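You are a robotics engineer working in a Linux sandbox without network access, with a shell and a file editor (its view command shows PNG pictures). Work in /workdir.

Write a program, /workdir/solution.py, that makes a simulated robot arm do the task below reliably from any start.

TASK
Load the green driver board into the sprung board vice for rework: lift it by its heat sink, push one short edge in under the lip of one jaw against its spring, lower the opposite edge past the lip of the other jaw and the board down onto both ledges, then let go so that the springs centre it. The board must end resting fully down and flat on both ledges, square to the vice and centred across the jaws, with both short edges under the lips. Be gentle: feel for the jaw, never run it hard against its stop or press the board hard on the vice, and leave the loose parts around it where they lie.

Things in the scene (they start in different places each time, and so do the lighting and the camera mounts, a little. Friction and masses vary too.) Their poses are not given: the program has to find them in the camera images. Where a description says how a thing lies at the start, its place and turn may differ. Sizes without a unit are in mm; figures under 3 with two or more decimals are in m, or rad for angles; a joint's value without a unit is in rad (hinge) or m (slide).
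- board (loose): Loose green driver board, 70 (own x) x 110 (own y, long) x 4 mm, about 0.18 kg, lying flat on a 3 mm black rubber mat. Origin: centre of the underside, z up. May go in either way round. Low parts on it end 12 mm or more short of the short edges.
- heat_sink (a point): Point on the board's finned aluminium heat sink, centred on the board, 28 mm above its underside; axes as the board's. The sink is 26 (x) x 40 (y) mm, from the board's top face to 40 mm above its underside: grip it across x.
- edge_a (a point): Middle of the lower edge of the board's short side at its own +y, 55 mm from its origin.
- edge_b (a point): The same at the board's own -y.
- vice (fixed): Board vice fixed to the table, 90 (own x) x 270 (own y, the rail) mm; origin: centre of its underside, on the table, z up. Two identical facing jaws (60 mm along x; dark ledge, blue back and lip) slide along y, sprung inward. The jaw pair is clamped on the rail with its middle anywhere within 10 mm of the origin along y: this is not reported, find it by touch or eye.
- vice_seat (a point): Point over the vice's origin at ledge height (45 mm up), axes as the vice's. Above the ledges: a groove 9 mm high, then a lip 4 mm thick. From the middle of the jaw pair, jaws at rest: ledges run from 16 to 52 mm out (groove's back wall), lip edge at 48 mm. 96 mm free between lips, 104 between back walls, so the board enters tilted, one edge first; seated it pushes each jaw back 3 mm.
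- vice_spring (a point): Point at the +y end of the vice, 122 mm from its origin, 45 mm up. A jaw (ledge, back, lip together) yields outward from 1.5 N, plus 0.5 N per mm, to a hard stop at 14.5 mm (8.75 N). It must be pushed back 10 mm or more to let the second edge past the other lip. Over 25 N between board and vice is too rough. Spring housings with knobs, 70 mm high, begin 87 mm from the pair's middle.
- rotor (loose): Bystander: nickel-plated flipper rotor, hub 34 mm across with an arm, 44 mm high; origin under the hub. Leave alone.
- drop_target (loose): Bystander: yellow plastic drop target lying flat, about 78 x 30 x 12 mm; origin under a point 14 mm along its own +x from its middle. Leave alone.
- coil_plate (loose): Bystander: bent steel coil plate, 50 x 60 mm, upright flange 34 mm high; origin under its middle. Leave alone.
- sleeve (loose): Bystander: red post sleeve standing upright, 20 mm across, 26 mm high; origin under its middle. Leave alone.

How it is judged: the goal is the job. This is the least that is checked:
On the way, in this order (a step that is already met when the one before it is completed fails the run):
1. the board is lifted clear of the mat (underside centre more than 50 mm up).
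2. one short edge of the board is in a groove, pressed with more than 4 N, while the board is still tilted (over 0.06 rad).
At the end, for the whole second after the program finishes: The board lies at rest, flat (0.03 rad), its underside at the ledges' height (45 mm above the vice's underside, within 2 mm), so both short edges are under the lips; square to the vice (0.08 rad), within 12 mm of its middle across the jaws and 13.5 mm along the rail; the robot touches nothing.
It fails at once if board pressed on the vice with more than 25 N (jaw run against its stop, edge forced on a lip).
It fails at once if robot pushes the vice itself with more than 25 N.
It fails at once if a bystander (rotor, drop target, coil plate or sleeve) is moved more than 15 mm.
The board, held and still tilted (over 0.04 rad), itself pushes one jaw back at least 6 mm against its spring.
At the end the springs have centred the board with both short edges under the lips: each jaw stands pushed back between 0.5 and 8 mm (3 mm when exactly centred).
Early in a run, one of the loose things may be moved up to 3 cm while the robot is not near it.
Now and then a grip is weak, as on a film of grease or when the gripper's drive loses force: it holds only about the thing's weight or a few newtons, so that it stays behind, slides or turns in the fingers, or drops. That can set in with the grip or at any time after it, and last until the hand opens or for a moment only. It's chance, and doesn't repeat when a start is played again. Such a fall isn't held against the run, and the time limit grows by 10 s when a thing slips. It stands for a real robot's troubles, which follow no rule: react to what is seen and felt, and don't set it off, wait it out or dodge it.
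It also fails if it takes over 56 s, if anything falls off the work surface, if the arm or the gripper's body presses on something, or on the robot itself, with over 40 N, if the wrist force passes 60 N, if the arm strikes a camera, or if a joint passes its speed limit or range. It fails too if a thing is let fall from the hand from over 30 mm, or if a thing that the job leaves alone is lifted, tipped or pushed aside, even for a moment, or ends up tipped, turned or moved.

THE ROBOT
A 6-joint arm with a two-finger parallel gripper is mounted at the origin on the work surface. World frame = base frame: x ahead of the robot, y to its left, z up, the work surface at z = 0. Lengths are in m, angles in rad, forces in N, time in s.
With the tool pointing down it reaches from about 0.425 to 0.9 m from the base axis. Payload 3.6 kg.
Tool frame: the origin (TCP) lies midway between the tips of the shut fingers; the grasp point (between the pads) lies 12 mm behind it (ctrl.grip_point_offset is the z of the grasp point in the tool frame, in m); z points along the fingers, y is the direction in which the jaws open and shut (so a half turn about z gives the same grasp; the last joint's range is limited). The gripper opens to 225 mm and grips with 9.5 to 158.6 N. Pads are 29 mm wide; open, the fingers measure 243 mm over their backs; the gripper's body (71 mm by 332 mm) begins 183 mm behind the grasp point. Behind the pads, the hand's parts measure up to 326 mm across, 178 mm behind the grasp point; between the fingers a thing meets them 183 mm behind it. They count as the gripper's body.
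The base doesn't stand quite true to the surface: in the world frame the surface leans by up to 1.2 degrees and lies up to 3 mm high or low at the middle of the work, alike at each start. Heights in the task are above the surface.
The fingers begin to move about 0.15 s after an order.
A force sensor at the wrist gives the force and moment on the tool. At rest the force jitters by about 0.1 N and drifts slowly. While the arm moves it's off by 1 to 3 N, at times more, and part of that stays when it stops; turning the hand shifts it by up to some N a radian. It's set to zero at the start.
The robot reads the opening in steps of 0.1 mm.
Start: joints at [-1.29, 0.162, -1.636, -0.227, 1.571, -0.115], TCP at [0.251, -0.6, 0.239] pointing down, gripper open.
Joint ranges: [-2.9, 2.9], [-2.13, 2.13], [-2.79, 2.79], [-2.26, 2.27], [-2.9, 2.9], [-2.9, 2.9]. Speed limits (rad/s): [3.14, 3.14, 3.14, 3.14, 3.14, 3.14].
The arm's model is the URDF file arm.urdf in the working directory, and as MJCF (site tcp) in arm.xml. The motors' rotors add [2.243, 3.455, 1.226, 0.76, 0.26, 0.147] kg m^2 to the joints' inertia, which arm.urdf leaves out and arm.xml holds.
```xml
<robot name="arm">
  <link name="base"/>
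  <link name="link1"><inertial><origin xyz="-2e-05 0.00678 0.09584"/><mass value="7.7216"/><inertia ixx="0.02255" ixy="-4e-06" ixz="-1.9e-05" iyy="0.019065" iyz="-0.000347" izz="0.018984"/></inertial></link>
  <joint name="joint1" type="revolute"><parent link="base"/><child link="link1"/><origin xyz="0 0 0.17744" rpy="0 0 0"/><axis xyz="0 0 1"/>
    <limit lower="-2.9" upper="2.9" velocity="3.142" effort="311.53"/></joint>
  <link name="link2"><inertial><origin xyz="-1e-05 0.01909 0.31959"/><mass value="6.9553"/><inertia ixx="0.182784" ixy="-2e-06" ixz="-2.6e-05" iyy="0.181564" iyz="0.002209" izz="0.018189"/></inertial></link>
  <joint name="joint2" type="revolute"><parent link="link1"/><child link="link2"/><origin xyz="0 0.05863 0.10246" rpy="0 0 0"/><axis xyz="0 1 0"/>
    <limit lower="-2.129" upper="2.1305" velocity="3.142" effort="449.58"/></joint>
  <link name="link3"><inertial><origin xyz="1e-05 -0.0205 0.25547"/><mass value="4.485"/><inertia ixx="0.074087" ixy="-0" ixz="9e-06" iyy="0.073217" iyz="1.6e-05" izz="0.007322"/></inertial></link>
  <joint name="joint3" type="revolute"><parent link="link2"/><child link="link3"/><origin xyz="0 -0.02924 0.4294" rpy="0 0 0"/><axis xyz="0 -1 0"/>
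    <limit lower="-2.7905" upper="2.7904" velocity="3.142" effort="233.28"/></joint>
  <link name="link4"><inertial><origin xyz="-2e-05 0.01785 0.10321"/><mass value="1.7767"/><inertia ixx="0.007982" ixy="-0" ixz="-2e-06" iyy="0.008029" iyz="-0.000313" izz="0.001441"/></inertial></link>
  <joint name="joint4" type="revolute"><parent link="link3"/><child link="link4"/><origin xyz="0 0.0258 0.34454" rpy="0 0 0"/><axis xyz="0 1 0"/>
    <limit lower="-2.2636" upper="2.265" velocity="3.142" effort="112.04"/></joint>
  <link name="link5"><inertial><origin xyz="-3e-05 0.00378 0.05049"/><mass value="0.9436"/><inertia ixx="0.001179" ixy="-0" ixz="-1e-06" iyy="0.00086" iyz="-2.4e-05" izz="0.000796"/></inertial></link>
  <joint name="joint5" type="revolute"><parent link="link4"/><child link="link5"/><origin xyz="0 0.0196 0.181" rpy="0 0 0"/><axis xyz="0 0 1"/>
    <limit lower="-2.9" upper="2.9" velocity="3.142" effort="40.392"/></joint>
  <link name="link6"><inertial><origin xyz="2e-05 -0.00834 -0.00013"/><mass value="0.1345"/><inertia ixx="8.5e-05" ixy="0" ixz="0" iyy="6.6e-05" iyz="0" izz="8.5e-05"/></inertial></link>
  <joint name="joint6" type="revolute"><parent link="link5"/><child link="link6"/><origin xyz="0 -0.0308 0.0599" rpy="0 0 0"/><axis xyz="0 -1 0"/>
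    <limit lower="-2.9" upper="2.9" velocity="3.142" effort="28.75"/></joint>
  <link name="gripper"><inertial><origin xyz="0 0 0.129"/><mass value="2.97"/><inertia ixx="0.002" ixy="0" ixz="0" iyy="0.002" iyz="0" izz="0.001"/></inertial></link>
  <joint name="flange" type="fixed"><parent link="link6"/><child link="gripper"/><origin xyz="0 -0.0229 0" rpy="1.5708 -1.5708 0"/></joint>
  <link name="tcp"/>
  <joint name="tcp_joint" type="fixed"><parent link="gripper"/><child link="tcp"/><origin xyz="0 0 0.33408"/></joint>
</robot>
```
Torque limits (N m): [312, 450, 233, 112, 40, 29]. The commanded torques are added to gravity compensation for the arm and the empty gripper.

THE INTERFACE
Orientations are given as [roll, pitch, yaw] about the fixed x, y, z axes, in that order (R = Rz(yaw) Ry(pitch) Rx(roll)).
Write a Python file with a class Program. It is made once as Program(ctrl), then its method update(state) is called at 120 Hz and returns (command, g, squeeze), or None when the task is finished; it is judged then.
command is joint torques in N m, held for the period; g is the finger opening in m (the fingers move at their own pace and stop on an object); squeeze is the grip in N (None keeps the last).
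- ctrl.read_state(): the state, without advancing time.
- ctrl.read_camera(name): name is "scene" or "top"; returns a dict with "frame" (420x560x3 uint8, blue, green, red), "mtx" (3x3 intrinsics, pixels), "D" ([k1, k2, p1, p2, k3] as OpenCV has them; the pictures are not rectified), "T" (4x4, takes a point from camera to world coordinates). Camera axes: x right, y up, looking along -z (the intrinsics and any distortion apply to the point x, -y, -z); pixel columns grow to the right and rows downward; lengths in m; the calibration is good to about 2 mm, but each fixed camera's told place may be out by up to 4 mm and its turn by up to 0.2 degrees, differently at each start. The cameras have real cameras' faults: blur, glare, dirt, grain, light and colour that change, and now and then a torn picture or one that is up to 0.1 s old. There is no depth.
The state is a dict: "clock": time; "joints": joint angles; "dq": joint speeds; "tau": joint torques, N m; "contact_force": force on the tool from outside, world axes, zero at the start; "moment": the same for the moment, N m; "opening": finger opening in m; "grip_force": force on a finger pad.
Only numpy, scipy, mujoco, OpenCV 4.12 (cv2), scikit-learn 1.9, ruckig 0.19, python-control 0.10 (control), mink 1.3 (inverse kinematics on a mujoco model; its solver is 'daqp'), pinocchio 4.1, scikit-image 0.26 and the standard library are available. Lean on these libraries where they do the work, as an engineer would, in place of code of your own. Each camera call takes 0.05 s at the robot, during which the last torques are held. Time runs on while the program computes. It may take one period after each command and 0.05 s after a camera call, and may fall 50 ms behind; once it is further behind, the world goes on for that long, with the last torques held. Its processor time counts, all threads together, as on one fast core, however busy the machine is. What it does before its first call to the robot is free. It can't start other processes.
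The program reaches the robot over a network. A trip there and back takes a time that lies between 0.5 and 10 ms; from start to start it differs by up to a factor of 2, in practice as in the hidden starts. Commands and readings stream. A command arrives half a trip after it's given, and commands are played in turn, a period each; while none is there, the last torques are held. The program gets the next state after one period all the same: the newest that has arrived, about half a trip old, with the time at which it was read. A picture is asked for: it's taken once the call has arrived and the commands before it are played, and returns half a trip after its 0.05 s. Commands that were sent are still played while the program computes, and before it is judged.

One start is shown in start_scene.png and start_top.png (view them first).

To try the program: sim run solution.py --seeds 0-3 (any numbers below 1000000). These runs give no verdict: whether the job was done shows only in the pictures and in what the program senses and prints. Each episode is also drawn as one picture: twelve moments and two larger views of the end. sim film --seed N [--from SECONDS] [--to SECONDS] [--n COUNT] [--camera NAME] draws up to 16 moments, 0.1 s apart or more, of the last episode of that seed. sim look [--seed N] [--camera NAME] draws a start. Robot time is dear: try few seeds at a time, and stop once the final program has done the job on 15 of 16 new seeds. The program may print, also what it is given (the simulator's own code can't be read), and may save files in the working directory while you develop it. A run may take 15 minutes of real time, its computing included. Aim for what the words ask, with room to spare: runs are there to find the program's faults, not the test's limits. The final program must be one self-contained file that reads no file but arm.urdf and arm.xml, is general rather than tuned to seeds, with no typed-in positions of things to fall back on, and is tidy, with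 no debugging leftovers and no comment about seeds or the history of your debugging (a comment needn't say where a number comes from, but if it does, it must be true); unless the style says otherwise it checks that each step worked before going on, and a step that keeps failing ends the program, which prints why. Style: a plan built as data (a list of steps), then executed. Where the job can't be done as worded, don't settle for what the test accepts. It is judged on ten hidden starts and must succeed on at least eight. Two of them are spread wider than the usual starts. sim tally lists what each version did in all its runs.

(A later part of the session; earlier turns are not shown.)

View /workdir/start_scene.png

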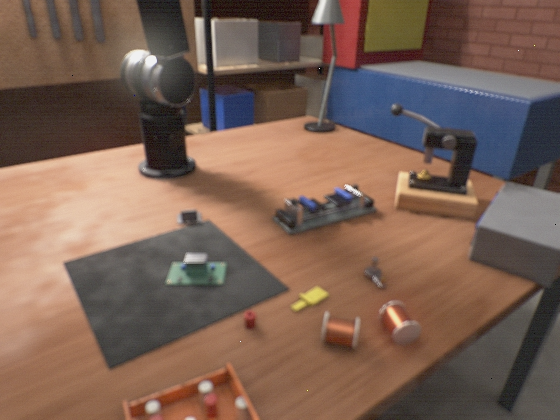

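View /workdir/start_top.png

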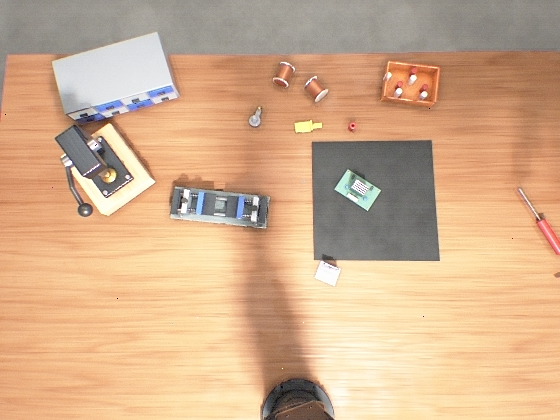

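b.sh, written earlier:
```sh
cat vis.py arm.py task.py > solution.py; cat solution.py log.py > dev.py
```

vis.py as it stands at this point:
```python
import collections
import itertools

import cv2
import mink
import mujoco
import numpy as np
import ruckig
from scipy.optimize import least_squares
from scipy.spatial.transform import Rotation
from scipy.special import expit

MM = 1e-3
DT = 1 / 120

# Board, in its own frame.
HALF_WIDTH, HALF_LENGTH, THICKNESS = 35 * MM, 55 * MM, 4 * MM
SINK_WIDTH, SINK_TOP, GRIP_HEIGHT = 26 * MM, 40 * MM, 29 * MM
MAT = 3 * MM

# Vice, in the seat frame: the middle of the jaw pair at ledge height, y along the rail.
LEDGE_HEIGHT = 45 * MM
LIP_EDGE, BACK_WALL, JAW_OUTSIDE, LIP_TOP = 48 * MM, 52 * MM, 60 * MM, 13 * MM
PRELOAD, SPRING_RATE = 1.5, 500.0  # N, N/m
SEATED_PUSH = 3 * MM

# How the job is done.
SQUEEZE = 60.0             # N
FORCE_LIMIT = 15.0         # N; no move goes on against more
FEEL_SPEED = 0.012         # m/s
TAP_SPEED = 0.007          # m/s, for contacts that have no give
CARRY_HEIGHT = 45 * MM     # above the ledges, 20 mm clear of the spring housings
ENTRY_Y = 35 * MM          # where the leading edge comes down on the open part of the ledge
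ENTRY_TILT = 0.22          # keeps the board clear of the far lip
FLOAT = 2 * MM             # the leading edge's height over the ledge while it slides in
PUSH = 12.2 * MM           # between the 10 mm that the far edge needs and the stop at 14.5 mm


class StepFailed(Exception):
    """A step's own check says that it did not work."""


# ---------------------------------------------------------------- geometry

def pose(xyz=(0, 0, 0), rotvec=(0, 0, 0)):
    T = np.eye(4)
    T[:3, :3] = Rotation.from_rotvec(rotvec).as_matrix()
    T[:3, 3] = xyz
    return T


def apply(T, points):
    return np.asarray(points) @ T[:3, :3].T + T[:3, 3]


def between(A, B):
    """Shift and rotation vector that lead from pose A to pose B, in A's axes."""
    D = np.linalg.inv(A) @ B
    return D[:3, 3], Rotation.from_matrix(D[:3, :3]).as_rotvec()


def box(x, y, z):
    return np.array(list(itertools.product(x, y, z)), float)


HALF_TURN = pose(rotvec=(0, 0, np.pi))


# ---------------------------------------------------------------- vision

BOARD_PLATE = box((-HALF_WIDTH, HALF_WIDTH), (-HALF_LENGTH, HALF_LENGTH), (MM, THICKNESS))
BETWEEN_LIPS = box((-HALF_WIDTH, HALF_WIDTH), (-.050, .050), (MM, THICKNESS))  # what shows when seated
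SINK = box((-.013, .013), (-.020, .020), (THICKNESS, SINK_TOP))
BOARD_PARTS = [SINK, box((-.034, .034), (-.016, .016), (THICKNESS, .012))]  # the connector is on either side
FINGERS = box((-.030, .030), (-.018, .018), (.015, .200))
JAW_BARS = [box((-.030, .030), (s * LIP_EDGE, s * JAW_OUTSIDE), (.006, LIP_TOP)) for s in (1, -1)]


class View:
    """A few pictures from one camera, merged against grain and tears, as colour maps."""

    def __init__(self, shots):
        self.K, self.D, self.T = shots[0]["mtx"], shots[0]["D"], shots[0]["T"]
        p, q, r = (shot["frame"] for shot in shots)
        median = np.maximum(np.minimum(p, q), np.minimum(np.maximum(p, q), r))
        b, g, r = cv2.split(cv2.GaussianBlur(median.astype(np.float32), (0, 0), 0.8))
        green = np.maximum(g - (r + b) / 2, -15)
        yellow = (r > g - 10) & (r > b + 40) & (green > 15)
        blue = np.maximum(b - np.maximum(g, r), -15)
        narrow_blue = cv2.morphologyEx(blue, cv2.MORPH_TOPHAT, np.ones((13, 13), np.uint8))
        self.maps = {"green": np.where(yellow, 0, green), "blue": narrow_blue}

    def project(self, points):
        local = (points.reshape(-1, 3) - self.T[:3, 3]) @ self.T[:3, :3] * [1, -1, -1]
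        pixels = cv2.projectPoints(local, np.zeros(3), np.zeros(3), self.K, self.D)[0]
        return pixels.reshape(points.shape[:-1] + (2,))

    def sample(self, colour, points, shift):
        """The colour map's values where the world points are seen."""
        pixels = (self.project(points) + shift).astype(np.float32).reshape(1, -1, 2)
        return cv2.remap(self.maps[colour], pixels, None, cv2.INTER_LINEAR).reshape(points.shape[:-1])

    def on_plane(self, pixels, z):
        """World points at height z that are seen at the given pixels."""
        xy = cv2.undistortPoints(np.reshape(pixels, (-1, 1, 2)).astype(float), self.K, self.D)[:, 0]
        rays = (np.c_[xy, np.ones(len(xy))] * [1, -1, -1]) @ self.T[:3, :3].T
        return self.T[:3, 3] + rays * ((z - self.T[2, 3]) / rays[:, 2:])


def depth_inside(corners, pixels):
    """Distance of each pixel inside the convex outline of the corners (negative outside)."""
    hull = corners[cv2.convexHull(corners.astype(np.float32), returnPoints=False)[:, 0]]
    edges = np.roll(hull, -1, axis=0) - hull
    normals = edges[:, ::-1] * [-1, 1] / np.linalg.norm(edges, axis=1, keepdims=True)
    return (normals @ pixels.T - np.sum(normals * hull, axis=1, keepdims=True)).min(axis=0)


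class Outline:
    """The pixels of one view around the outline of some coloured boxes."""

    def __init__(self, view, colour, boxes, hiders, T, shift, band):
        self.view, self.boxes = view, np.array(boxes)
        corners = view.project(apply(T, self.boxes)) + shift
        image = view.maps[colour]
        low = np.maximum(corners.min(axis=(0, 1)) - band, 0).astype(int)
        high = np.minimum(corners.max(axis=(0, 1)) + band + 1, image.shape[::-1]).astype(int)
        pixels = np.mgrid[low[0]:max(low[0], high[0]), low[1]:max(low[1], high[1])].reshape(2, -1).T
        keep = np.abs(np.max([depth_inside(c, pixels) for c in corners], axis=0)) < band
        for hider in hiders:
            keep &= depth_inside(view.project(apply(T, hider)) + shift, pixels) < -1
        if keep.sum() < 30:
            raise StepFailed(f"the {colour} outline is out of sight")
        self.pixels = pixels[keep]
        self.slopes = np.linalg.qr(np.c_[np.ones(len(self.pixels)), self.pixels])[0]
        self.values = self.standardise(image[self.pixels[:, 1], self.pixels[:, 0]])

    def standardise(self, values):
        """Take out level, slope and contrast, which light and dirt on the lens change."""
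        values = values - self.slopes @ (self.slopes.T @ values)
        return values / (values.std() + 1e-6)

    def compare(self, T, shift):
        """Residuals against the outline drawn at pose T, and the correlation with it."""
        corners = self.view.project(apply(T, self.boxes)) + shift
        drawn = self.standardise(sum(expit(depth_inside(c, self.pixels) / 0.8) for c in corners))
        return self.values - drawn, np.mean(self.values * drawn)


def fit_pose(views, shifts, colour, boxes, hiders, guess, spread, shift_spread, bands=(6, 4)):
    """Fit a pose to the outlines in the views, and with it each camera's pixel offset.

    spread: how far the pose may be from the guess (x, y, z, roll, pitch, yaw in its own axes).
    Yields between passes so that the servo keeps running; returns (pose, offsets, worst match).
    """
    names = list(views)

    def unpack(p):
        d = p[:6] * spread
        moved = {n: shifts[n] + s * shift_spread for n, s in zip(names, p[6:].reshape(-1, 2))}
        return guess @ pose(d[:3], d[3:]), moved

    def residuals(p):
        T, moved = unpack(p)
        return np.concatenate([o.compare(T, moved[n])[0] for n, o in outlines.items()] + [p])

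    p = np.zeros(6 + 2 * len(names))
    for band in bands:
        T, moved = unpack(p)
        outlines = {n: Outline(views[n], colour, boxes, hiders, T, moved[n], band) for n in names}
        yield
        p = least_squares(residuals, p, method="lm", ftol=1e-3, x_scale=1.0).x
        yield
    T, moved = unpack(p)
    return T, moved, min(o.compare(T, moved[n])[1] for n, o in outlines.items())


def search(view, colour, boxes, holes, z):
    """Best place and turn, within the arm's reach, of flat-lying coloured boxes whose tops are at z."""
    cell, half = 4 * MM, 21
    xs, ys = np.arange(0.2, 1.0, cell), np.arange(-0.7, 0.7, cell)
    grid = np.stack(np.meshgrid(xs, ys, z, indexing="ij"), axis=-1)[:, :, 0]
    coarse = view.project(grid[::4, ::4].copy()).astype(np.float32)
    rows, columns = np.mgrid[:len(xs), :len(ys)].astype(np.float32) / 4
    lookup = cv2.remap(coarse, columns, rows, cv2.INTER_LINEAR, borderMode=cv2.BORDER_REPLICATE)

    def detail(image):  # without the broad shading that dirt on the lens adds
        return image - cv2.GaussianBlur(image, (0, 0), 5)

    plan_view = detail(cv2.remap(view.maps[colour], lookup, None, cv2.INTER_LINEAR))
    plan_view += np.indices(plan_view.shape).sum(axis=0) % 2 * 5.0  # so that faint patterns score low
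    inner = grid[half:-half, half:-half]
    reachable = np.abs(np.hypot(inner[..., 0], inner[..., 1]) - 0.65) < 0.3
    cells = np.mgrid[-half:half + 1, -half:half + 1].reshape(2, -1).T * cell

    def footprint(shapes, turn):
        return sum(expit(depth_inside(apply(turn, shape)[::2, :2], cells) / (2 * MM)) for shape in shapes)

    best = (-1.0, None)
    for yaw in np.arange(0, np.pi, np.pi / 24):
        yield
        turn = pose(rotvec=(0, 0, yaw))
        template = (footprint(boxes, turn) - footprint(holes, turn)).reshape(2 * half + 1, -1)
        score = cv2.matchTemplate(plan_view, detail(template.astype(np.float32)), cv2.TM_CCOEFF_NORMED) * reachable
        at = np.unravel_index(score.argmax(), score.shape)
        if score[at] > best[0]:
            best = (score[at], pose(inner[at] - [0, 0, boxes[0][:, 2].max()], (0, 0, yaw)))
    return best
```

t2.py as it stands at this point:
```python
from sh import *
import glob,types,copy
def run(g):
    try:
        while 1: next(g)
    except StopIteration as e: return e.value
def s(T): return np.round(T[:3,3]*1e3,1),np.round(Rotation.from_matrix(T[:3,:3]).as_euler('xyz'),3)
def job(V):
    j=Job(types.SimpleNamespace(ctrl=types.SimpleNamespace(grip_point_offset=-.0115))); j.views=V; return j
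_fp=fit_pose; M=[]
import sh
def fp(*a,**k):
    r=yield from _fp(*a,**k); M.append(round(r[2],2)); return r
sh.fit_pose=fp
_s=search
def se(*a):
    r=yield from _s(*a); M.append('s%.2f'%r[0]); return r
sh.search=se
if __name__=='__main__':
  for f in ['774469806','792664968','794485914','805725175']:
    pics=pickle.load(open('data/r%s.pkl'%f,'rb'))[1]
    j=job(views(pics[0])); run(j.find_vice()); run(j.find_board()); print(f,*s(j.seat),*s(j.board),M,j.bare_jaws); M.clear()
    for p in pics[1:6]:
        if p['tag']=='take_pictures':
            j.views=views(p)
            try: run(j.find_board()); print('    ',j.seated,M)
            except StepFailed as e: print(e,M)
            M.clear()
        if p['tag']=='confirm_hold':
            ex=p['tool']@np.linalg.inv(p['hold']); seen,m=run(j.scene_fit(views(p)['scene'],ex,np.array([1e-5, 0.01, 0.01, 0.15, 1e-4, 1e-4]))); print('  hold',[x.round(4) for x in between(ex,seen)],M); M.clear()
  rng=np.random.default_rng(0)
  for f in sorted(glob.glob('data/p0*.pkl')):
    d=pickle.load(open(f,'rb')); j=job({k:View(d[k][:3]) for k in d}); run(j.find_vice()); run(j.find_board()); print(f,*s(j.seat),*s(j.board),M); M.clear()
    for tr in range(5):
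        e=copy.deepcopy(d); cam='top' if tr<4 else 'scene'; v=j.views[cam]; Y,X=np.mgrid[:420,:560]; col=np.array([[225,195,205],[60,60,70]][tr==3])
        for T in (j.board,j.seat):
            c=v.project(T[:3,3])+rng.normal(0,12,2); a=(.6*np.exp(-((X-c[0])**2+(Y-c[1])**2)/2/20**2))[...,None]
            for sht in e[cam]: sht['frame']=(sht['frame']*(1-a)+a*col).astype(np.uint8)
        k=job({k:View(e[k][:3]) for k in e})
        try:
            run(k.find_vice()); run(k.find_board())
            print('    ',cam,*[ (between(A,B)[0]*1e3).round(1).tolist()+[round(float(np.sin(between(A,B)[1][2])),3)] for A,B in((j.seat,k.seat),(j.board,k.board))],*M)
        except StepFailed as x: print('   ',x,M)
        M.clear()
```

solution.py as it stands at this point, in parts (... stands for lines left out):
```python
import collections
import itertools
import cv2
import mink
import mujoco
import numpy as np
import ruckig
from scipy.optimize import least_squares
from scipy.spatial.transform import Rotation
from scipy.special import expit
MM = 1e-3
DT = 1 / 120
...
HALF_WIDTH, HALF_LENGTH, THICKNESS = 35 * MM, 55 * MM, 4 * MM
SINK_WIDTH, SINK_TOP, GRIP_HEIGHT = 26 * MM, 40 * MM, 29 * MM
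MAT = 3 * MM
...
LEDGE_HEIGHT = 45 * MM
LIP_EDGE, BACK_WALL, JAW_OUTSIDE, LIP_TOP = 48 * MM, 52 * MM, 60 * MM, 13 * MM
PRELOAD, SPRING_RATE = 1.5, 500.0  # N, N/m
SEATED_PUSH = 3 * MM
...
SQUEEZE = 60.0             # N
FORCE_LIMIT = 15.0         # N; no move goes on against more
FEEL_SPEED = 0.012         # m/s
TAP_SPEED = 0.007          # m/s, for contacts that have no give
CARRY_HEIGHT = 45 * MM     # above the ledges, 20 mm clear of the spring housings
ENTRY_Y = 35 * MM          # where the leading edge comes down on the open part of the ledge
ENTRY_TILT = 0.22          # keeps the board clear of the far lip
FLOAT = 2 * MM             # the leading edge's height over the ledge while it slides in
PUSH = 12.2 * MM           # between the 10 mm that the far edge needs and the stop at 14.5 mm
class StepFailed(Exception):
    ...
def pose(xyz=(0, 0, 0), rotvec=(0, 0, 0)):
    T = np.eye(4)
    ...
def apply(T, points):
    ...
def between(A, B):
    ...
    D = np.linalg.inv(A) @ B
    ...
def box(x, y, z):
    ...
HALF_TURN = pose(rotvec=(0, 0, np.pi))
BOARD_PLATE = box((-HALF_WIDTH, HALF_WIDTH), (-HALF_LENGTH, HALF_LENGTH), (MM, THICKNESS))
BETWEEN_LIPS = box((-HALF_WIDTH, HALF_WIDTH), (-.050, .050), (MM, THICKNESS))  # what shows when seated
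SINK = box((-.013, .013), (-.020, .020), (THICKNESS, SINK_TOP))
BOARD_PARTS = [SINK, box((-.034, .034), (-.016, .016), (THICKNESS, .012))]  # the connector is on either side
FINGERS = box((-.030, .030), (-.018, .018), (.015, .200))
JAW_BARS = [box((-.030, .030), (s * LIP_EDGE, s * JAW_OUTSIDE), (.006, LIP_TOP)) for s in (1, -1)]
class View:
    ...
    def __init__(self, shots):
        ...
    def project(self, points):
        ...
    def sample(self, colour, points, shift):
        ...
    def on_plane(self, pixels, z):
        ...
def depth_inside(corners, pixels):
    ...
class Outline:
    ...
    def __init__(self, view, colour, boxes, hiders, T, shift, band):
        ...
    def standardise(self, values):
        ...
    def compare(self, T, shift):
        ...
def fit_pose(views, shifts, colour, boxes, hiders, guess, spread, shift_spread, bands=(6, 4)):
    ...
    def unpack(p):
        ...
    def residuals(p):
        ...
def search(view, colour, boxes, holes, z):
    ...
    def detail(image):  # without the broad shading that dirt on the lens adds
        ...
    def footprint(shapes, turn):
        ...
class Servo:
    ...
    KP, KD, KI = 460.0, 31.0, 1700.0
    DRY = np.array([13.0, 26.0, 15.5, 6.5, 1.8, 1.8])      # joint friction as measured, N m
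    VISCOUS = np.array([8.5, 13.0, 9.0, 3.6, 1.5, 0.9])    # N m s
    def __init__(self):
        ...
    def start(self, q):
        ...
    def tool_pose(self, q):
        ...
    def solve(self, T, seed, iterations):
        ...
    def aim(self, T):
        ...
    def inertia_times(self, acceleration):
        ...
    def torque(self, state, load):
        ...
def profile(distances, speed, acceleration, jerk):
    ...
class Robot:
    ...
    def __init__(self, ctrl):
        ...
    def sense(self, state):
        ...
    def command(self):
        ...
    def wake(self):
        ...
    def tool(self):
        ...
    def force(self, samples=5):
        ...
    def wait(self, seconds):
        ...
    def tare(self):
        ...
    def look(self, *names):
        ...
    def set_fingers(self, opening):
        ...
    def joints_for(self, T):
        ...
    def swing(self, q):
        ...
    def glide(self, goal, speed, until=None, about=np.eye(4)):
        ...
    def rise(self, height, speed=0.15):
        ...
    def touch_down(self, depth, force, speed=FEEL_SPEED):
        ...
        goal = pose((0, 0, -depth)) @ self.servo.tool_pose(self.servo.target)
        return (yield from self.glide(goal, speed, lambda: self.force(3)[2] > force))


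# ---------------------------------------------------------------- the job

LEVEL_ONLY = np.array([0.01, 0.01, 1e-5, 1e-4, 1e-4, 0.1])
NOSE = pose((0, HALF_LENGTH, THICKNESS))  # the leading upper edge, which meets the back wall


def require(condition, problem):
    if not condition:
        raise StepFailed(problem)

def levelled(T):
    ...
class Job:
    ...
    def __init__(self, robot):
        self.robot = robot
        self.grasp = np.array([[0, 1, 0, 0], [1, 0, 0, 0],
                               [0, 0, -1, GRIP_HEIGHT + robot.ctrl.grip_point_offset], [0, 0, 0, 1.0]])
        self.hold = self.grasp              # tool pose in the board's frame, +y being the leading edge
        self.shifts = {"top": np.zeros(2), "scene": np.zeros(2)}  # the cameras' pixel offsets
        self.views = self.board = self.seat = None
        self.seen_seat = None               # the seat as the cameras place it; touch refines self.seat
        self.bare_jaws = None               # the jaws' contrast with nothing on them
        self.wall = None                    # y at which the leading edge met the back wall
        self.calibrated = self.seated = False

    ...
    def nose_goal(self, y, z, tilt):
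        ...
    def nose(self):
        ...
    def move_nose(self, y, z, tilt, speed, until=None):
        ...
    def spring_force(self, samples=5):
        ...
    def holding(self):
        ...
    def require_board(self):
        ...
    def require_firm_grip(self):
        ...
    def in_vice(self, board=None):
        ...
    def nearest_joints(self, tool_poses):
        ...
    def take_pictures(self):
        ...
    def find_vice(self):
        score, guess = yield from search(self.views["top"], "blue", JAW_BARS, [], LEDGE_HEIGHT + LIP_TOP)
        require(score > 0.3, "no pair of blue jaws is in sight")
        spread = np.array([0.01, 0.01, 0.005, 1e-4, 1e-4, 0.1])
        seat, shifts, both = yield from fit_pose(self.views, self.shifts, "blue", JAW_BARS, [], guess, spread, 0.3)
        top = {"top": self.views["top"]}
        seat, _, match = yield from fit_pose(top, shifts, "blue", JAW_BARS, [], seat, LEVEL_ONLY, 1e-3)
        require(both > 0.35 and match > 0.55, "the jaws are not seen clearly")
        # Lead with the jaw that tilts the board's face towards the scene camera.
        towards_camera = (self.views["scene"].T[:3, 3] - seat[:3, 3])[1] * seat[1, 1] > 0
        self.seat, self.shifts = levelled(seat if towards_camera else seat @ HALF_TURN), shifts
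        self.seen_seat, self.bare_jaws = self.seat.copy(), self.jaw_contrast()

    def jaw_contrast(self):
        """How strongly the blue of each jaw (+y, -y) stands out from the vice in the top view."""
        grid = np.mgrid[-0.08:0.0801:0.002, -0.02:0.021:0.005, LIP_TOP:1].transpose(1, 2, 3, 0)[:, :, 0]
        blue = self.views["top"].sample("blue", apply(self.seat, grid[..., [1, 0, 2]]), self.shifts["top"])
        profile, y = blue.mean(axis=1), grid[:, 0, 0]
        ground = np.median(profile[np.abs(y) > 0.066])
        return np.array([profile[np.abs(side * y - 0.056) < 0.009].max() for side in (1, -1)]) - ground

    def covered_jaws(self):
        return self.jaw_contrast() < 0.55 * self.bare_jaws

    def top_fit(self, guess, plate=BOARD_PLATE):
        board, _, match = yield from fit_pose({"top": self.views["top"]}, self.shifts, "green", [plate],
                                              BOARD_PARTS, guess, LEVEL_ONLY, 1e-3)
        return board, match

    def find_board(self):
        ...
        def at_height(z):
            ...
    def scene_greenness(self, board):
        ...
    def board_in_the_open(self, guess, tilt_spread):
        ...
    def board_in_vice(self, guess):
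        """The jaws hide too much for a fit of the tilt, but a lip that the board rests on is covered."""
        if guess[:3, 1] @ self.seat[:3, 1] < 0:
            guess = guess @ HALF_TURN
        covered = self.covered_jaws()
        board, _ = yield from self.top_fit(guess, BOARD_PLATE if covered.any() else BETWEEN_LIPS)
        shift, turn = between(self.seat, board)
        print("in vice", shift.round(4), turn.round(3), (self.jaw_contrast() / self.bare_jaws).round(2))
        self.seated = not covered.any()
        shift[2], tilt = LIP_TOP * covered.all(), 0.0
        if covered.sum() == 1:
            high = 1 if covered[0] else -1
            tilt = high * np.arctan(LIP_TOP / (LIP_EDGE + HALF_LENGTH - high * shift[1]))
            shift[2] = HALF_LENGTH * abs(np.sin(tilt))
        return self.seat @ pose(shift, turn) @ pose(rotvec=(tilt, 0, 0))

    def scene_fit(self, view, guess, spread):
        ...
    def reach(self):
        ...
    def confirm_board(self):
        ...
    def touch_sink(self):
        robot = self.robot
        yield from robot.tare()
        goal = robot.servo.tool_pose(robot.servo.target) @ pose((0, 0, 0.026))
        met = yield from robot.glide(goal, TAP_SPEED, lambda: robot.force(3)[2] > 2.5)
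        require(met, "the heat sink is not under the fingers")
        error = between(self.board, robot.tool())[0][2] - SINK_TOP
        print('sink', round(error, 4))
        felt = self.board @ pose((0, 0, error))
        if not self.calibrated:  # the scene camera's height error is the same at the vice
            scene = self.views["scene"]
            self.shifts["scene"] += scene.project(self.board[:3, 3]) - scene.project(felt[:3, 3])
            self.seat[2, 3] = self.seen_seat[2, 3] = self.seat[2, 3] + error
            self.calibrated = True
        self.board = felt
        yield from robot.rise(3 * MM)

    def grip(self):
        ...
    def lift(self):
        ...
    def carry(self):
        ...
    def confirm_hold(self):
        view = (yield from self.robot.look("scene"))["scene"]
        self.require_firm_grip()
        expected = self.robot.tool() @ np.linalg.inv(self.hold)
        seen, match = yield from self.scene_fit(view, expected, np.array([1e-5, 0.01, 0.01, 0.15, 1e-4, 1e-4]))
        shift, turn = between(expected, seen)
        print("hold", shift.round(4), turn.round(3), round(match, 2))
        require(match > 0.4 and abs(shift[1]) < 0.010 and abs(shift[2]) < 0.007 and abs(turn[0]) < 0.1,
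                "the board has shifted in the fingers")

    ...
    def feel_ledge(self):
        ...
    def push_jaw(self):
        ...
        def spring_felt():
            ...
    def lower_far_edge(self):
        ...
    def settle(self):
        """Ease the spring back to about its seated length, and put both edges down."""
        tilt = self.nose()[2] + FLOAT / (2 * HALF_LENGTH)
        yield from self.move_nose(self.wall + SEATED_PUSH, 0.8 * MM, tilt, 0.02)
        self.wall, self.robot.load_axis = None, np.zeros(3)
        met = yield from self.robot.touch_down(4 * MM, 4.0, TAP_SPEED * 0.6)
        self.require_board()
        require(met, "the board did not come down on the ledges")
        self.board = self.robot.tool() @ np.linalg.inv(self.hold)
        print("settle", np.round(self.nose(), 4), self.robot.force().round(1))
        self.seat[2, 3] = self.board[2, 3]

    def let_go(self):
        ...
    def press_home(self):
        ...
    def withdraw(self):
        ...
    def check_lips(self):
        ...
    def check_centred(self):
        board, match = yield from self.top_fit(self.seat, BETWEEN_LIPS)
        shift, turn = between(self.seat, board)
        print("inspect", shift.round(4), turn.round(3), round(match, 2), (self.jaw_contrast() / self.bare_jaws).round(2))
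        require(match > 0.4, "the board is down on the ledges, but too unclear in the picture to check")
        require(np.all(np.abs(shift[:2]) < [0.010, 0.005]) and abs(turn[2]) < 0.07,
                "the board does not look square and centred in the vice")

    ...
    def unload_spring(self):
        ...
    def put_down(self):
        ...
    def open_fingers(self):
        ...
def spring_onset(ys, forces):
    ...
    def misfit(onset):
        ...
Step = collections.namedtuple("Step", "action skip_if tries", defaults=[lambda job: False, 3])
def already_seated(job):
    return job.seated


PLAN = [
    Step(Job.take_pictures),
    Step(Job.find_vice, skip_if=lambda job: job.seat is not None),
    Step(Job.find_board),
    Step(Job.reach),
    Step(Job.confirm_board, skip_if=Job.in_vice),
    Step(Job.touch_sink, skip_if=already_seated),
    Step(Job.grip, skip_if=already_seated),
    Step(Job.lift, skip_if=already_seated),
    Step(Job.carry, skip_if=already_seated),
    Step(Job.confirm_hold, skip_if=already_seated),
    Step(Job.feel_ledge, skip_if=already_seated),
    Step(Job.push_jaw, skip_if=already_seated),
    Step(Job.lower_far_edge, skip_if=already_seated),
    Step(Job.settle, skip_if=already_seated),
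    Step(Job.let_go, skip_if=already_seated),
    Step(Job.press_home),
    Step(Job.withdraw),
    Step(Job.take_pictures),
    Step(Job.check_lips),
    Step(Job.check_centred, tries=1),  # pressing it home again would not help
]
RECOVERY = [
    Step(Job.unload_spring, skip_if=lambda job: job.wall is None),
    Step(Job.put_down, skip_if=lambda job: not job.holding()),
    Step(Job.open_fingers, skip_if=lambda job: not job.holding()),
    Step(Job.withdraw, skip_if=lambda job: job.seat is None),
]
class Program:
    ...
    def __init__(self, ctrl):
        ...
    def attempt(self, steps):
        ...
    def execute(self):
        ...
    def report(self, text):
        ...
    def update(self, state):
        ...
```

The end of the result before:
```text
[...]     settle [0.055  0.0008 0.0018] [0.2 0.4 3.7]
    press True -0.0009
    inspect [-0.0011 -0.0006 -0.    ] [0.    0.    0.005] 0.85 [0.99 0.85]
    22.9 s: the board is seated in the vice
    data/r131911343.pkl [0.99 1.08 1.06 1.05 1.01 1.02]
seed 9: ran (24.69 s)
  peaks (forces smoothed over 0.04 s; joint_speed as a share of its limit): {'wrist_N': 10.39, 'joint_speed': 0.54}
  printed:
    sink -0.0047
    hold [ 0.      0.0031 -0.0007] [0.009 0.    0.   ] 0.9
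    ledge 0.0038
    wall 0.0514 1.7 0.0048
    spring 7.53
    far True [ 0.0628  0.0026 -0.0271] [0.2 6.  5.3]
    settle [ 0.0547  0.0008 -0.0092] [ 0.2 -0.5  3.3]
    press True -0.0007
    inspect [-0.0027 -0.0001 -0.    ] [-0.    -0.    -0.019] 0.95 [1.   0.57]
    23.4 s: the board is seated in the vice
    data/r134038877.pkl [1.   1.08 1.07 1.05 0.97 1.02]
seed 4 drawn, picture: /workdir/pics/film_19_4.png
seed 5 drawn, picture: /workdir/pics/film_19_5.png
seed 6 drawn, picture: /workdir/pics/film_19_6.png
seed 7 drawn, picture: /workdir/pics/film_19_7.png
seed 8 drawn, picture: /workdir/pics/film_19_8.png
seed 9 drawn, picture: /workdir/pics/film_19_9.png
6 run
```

```bash
cd /workdir; cat > t3.py <<'E'
from t2 import *
rows=[]
for f in ['134038877','97088314','97672906','97584110']:
    pics=pickle.load(open('data/r%s.pkl'%f,'rb'))[1]; S=pics[-1]['seat']
    h=pics[2]; ex=h['tool']@np.linalg.inv(h['hold'])
    bl=lambda p:cv2.cvtColor(cv2.resize(np.clip(views(p)['top'].maps['blue']*3,0,255).astype(np.uint8)[tuple(slice(c-45,c+45) for c in views(p)['top'].project(S[:3,3]).astype(int)[::-1])],None,fx=4,fy=4),8)
    rows.append(np.hstack([crop(pics[-1],'top',S)[:,:360],bl(pics[0]),bl(pics[-1]),crop(h,'scene',ex,ex)]))
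cv2.imwrite('b.png',np.vstack(rows))
E
python t3.py; python pl.py data/r97584110.pkl 12 22
```

View /workdir/b.png

View /workdir/a.png

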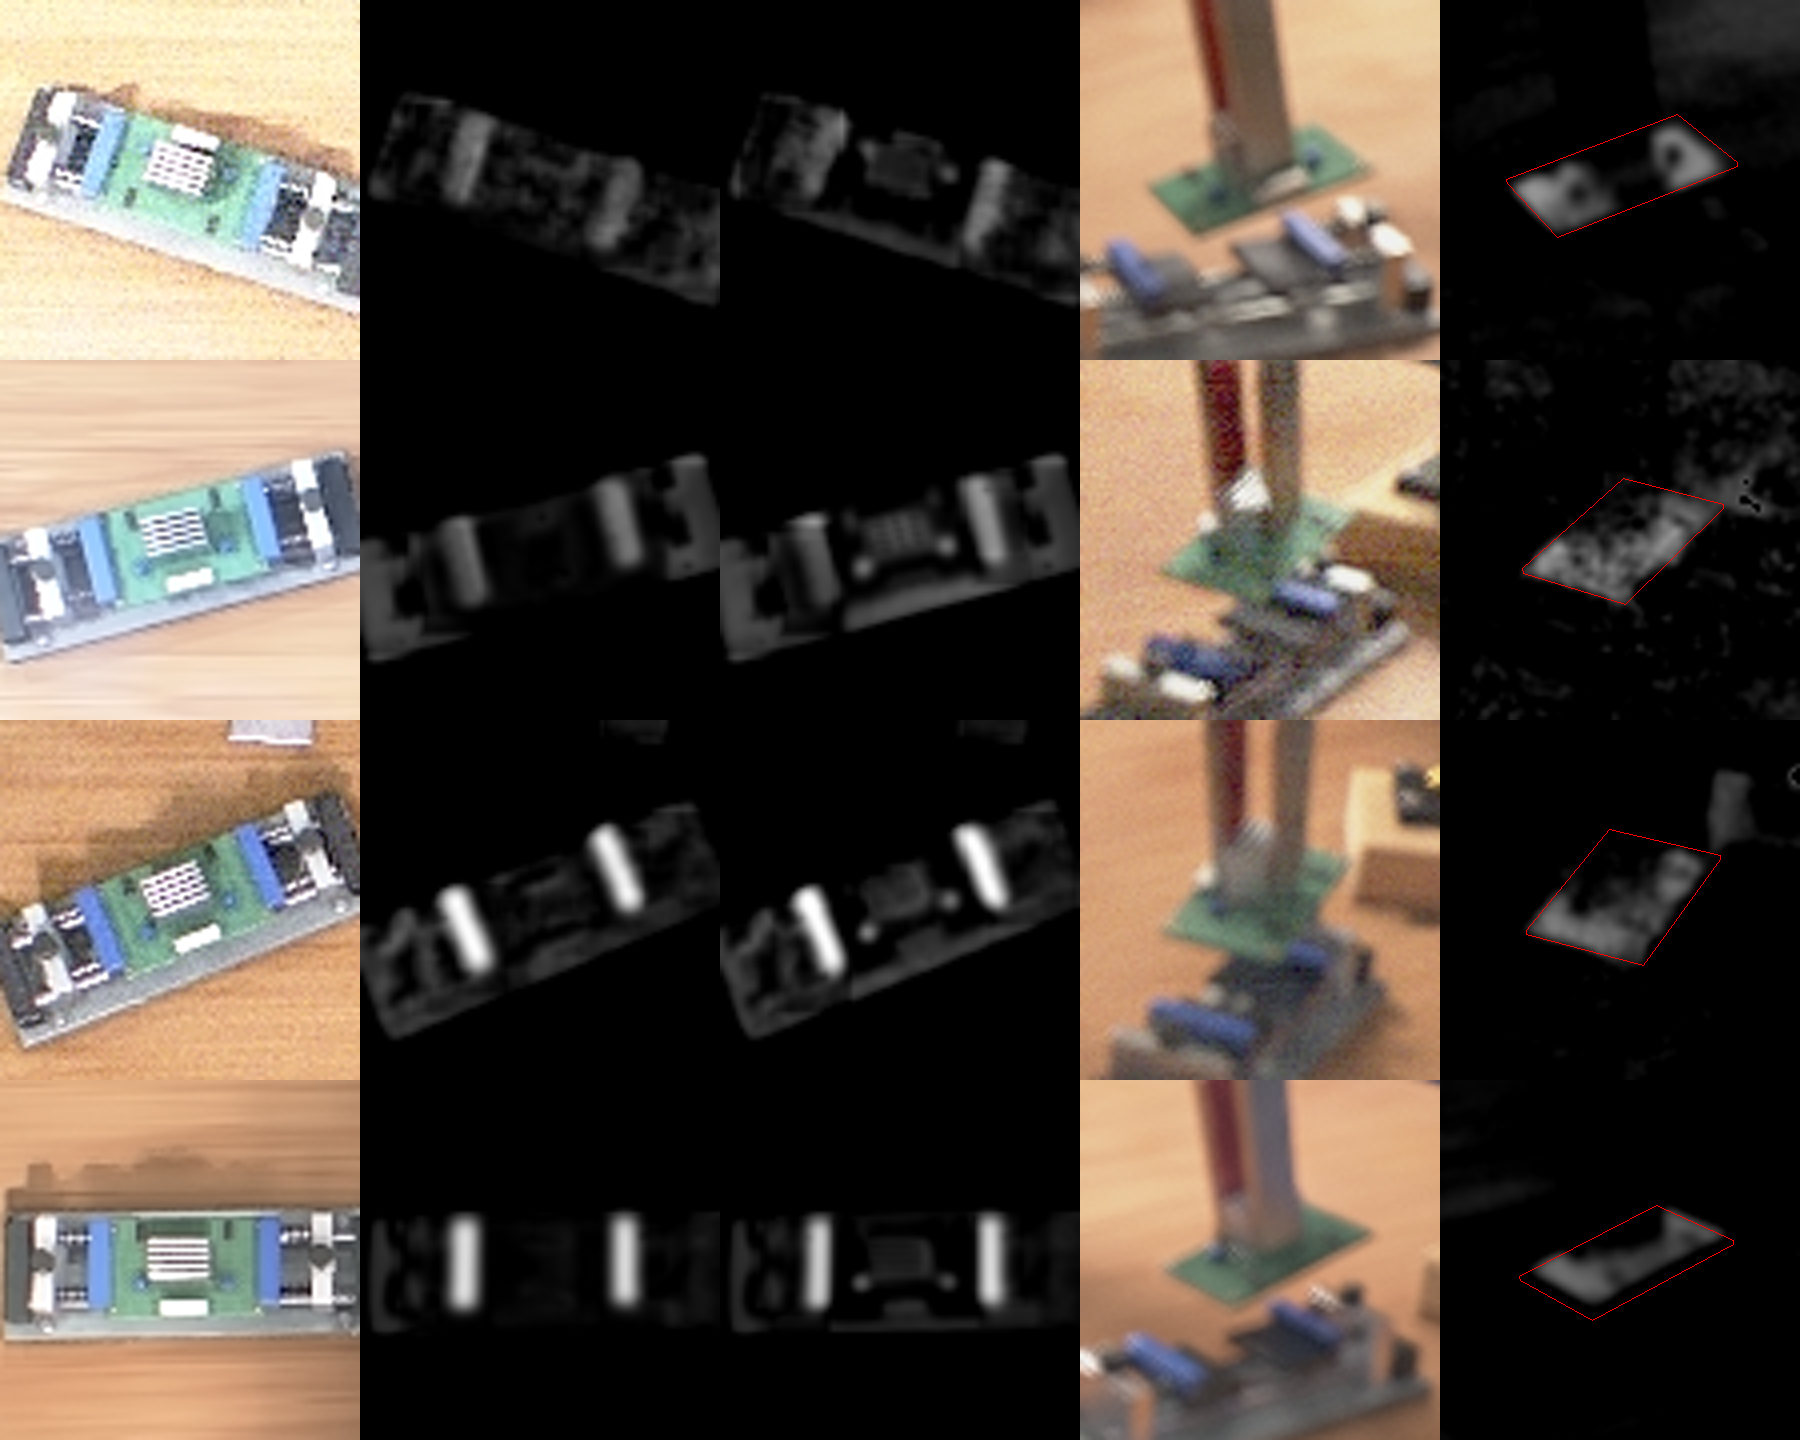

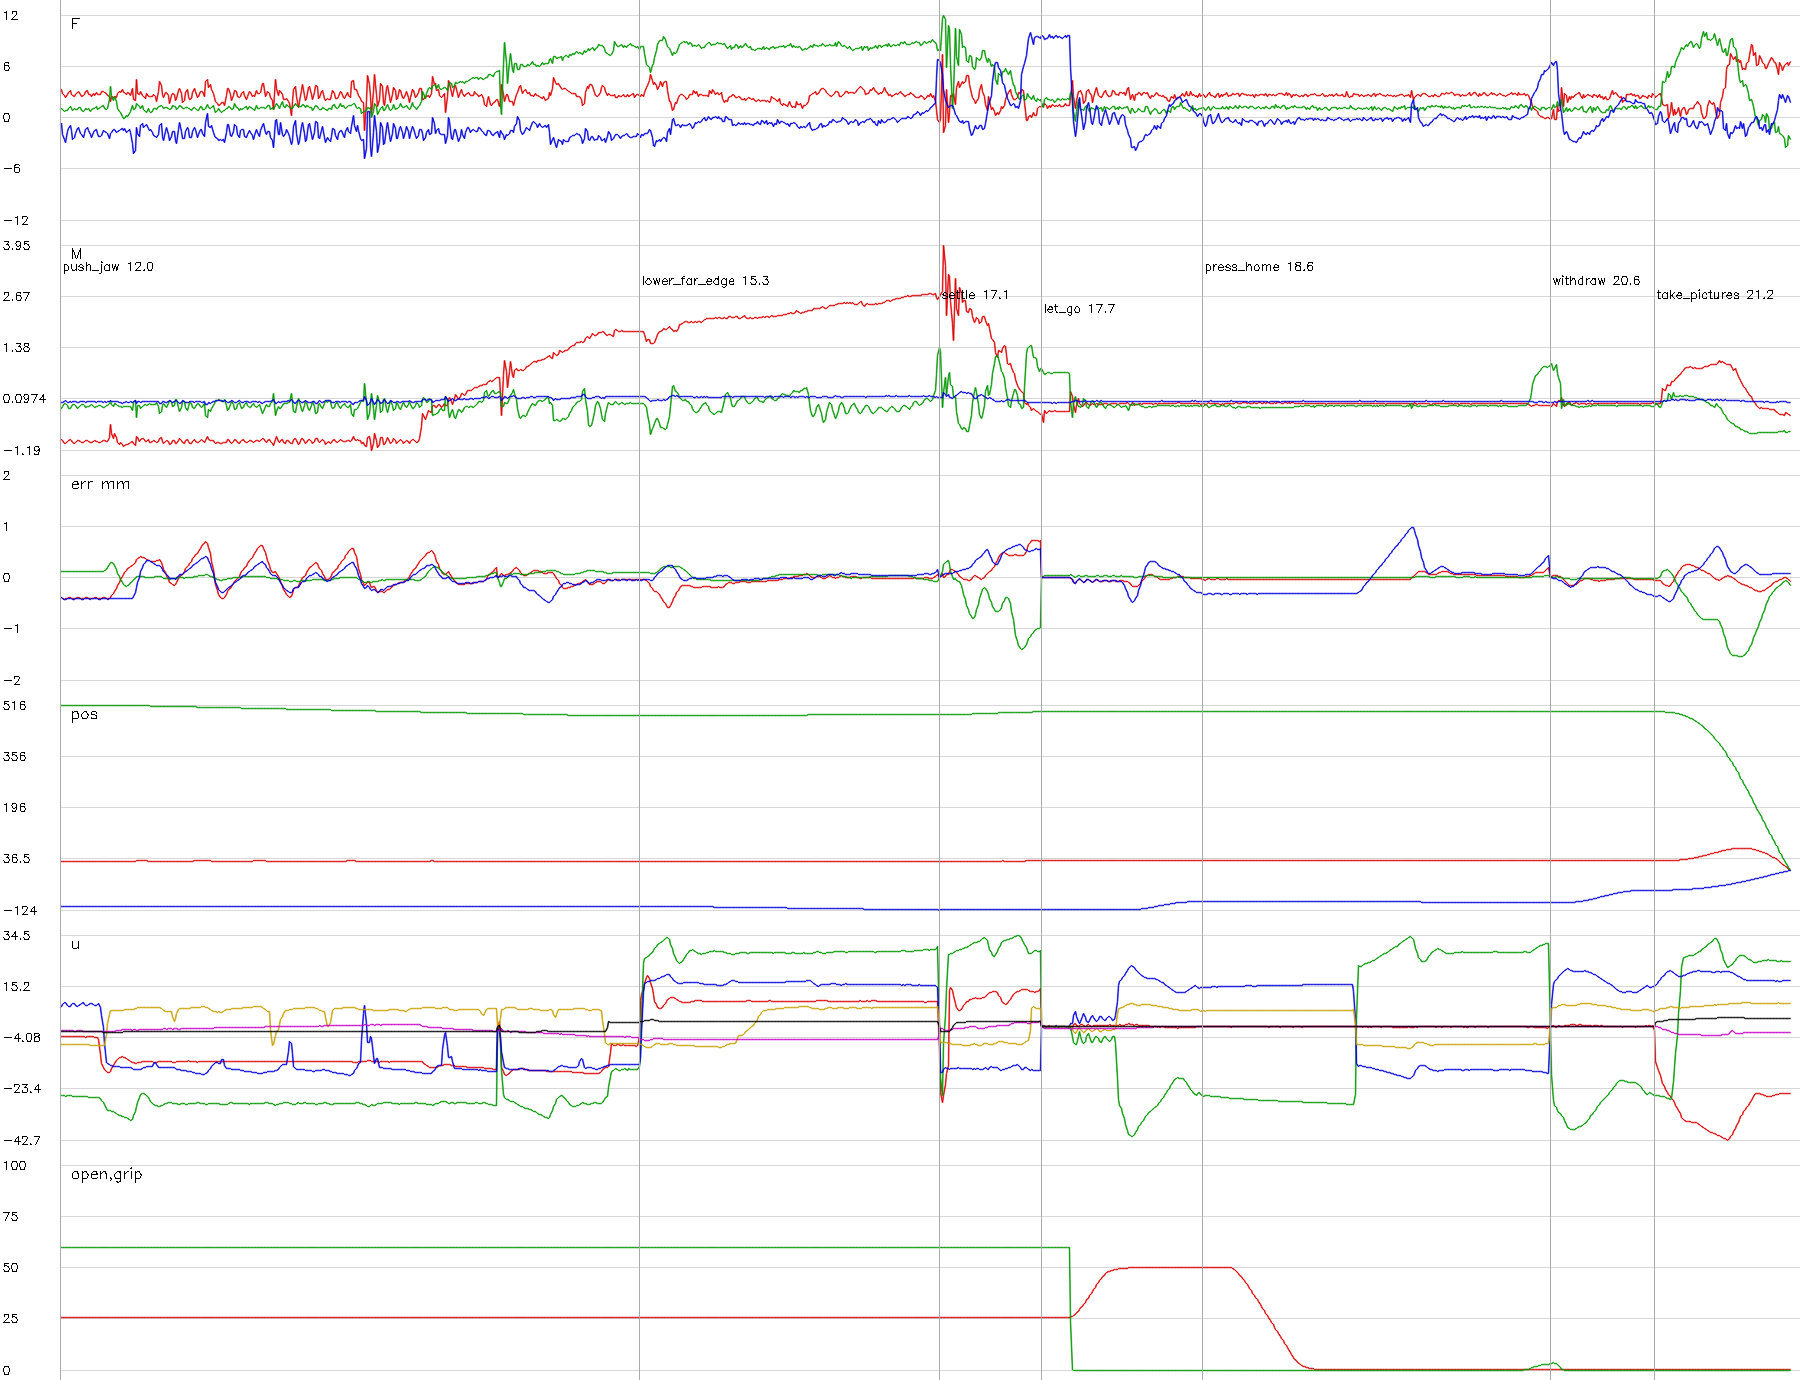

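```bash
cd /workdir; python - <<'E'
s=open('vis.py').read()
s=s.replace("blue = np.maximum(b - np.maximum(g, r), -15)","blue = np.maximum(b - 0.75 * r - 0.25 * g, -10)").replace('"blue": narrow_blue}','"blue": narrow_blue, "blue over green": b - g}')
open('vis.py','w').write(s)
s=open('task.py').read()
a=s.index("    def jaw_contrast("); b=s.index("    def top_fit(")
s=s[:a]+'''    def rail_colours(self, ys):
        """Blue over green in the top view at places along the rail, averaged across the jaws."""
        points = np.array([[(x, y, LIP_TOP) for x in np.linspace(-0.024, 0.024, 13)] for y in ys])
        return self.views["top"].sample("blue over green", apply(self.seat, points), self.shifts["top"]).mean(axis=1)

    def covered_jaws(self):
        """For the +y and the -y jaw: does its top show the board's green rather than its own blue?"""
        green = self.rail_colours(np.arange(-0.044, 0.045, 0.004)).min()
        print("bare", ((self.rail_colours(JAW_TOPS) - green) / (self.bare_jaws - green)).round(2))
        return self.rail_colours(JAW_TOPS) - green < 0.55 * (self.bare_jaws - green)

'''+s[b:]
s=s.replace("self.seat.copy(), self.jaw_contrast()","self.seat.copy(), self.rail_colours(JAW_TOPS)").replace(", (self.jaw_contrast() / self.bare_jaws).round(2))",")").replace("the jaws' contrast with","the jaws' colour with")
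s=s.replace("NOSE = pose","JAW_TOPS = (0.055, -0.055)  # on a jaw's blue top whether the jaw is at rest or holds the board\nNOSE = pose")
a=s.index("        felt = self.board @ pose((0, 0, error))"); b=s.index("    def grip(")
s=s[:a]+'''        self.board = self.board @ pose((0, 0, error))
        if not self.calibrated:  # the cameras' height error is about the same at the vice
            self.seat[2, 3] = self.seen_seat[2, 3] = self.seat[2, 3] + error
        yield from robot.rise(3 * MM)

    def calibrate(self):
        """Line the scene camera up with the board, whose place is now known by touch."""
        self.robot.resting = True
        _, shifts, match = yield from fit_pose({"scene": self.views["scene"]}, self.shifts, "green", [BOARD_PLATE],
                                               BOARD_PARTS, self.board, np.full(6, 1e-5), 2.0)
        if match > 0.5:
            self.shifts.update(shifts)
        self.calibrated = True

'''+s[b:]
s=s.replace("    Step(Job.grip, skip","    Step(Job.calibrate, skip_if=lambda job: job.calibrated),\n    Step(Job.grip, skip")
s=s.replace("abs(shift[1]) < 0.010 and abs(shift[2]) < 0.007","abs(shift[1]) < 0.013 and abs(shift[2]) < 0.010")
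s=s.replace("SEATED_PUSH, 0.8 * MM, tilt, 0.02)","SEATED_PUSH, FLOAT, tilt, 0.018)").replace("touch_down(4 * MM, 4.0,","touch_down(5 * MM, 4.0,")
open('task.py','w').write(s)
E
sh b.sh; cat > t4.py <<'E'
from t2 import *
import os
for f in sorted(glob.glob('data/r*.pkl'),key=os.path.getmtime)[2:]:
    pics=pickle.load(open(f,'rb'))[1]
    j=job(views(pics[0])); run(j.find_vice()); run(j.find_board()); print(f,*M); M.clear()
    h=[p for p in pics if p['tag']=='confirm_hold'][0]
    j.board=h['board']; j.shifts={'top':h['shifts']['top'],'scene':j.shifts['scene']}; run(j.calibrate())
    ex=h['tool']@np.linalg.inv(h['hold']); seen,m=run(j.scene_fit(views(h)['scene'],ex,np.array([1e-5, 0.01, 0.01, 0.15, 1e-4, 1e-4]))); d=between(ex,seen); print('  hold',d[0].round(4),d[1][0].round(3),*M,j.shifts['scene'].round(1),end=' '); M.clear()
    j.views=views(pics[3]); j.covered_jaws()
E
python t4.py;  OMP_NUM_THREADS=1 python t2.py | sed 's/np.float64//g' | tail -36 | cut -c1-120 | grep -E "[0-9]{2}\.[0-9],|^ +the|no "
```

```text
data/r774469806.pkl s0.88 0.91 0.94 s0.73 0.9 0.95
  hold [ 0.     -0.0013  0.002 ] 0.016 0.9 0.87 [-1.  -1.2] bare [0.91 0.94]
data/r792664968.pkl s0.89 0.93 0.94 s0.78 0.97 0.98
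  hold [-0.     -0.0052 -0.0027] -0.002 0.97 0.91 [-2.   2.5] bare [0.91 0.91]
data/r794485914.pkl s0.90 0.94 0.94 s0.74 0.96 0.96
  hold [ 0.     -0.0042 -0.0045] -0.04 0.97 0.92 [-0.3  0.7] bare [0.9  0.89]
data/r805725175.pkl s0.94 0.93 0.97 s0.73 0.94 0.94
  hold [ 0.    -0.003 -0.003] -0.015 0.96 0.91 [-1.2 -1.7] bare [0.98 0.04]
data/r97088314.pkl s0.89 0.92 0.92 s0.77 0.87 0.96
  hold [ 0.     -0.0056 -0.0024] 0.011 0.87 0.86 [-2.1  0.1] bare [0.94 0.96]
data/r97584110.pkl s0.92 0.91 0.96 s0.72 0.95 0.96
  hold [ 0.     -0.0054  0.005 ] -0.001 0.95 0.93 [-1.2  0.7] bare [0.9  0.91]
data/r97672906.pkl s0.90 0.91 0.94 s0.70 0.88 0.94
  hold [ 0.     -0.0032 -0.0016] 0.01 0.87 0.92 [-2.3 -0.8] bare [0.92 0.91]
data/r100865617.pkl s0.89 0.95 0.96 s0.75 0.95 0.95
  hold [ 0.     -0.0029 -0.0052] -0.015 0.97 0.94 [-0.7 -2. ] bare [0.91 0.97]
data/r131911343.pkl s0.90 0.86 0.96 s0.70 0.94 0.97
  hold [0.     0.0031 0.0007] 0.014 0.93 0.94 [1.1 1. ] bare [0.84 0.89]
data/r134038877.pkl s0.85 0.91 0.92 s0.73 0.93 0.93
  hold [ 0.      0.002  -0.0011] 0.009 0.96 0.9 [-1.1 -2. ] bare [0.89 0.92]
```

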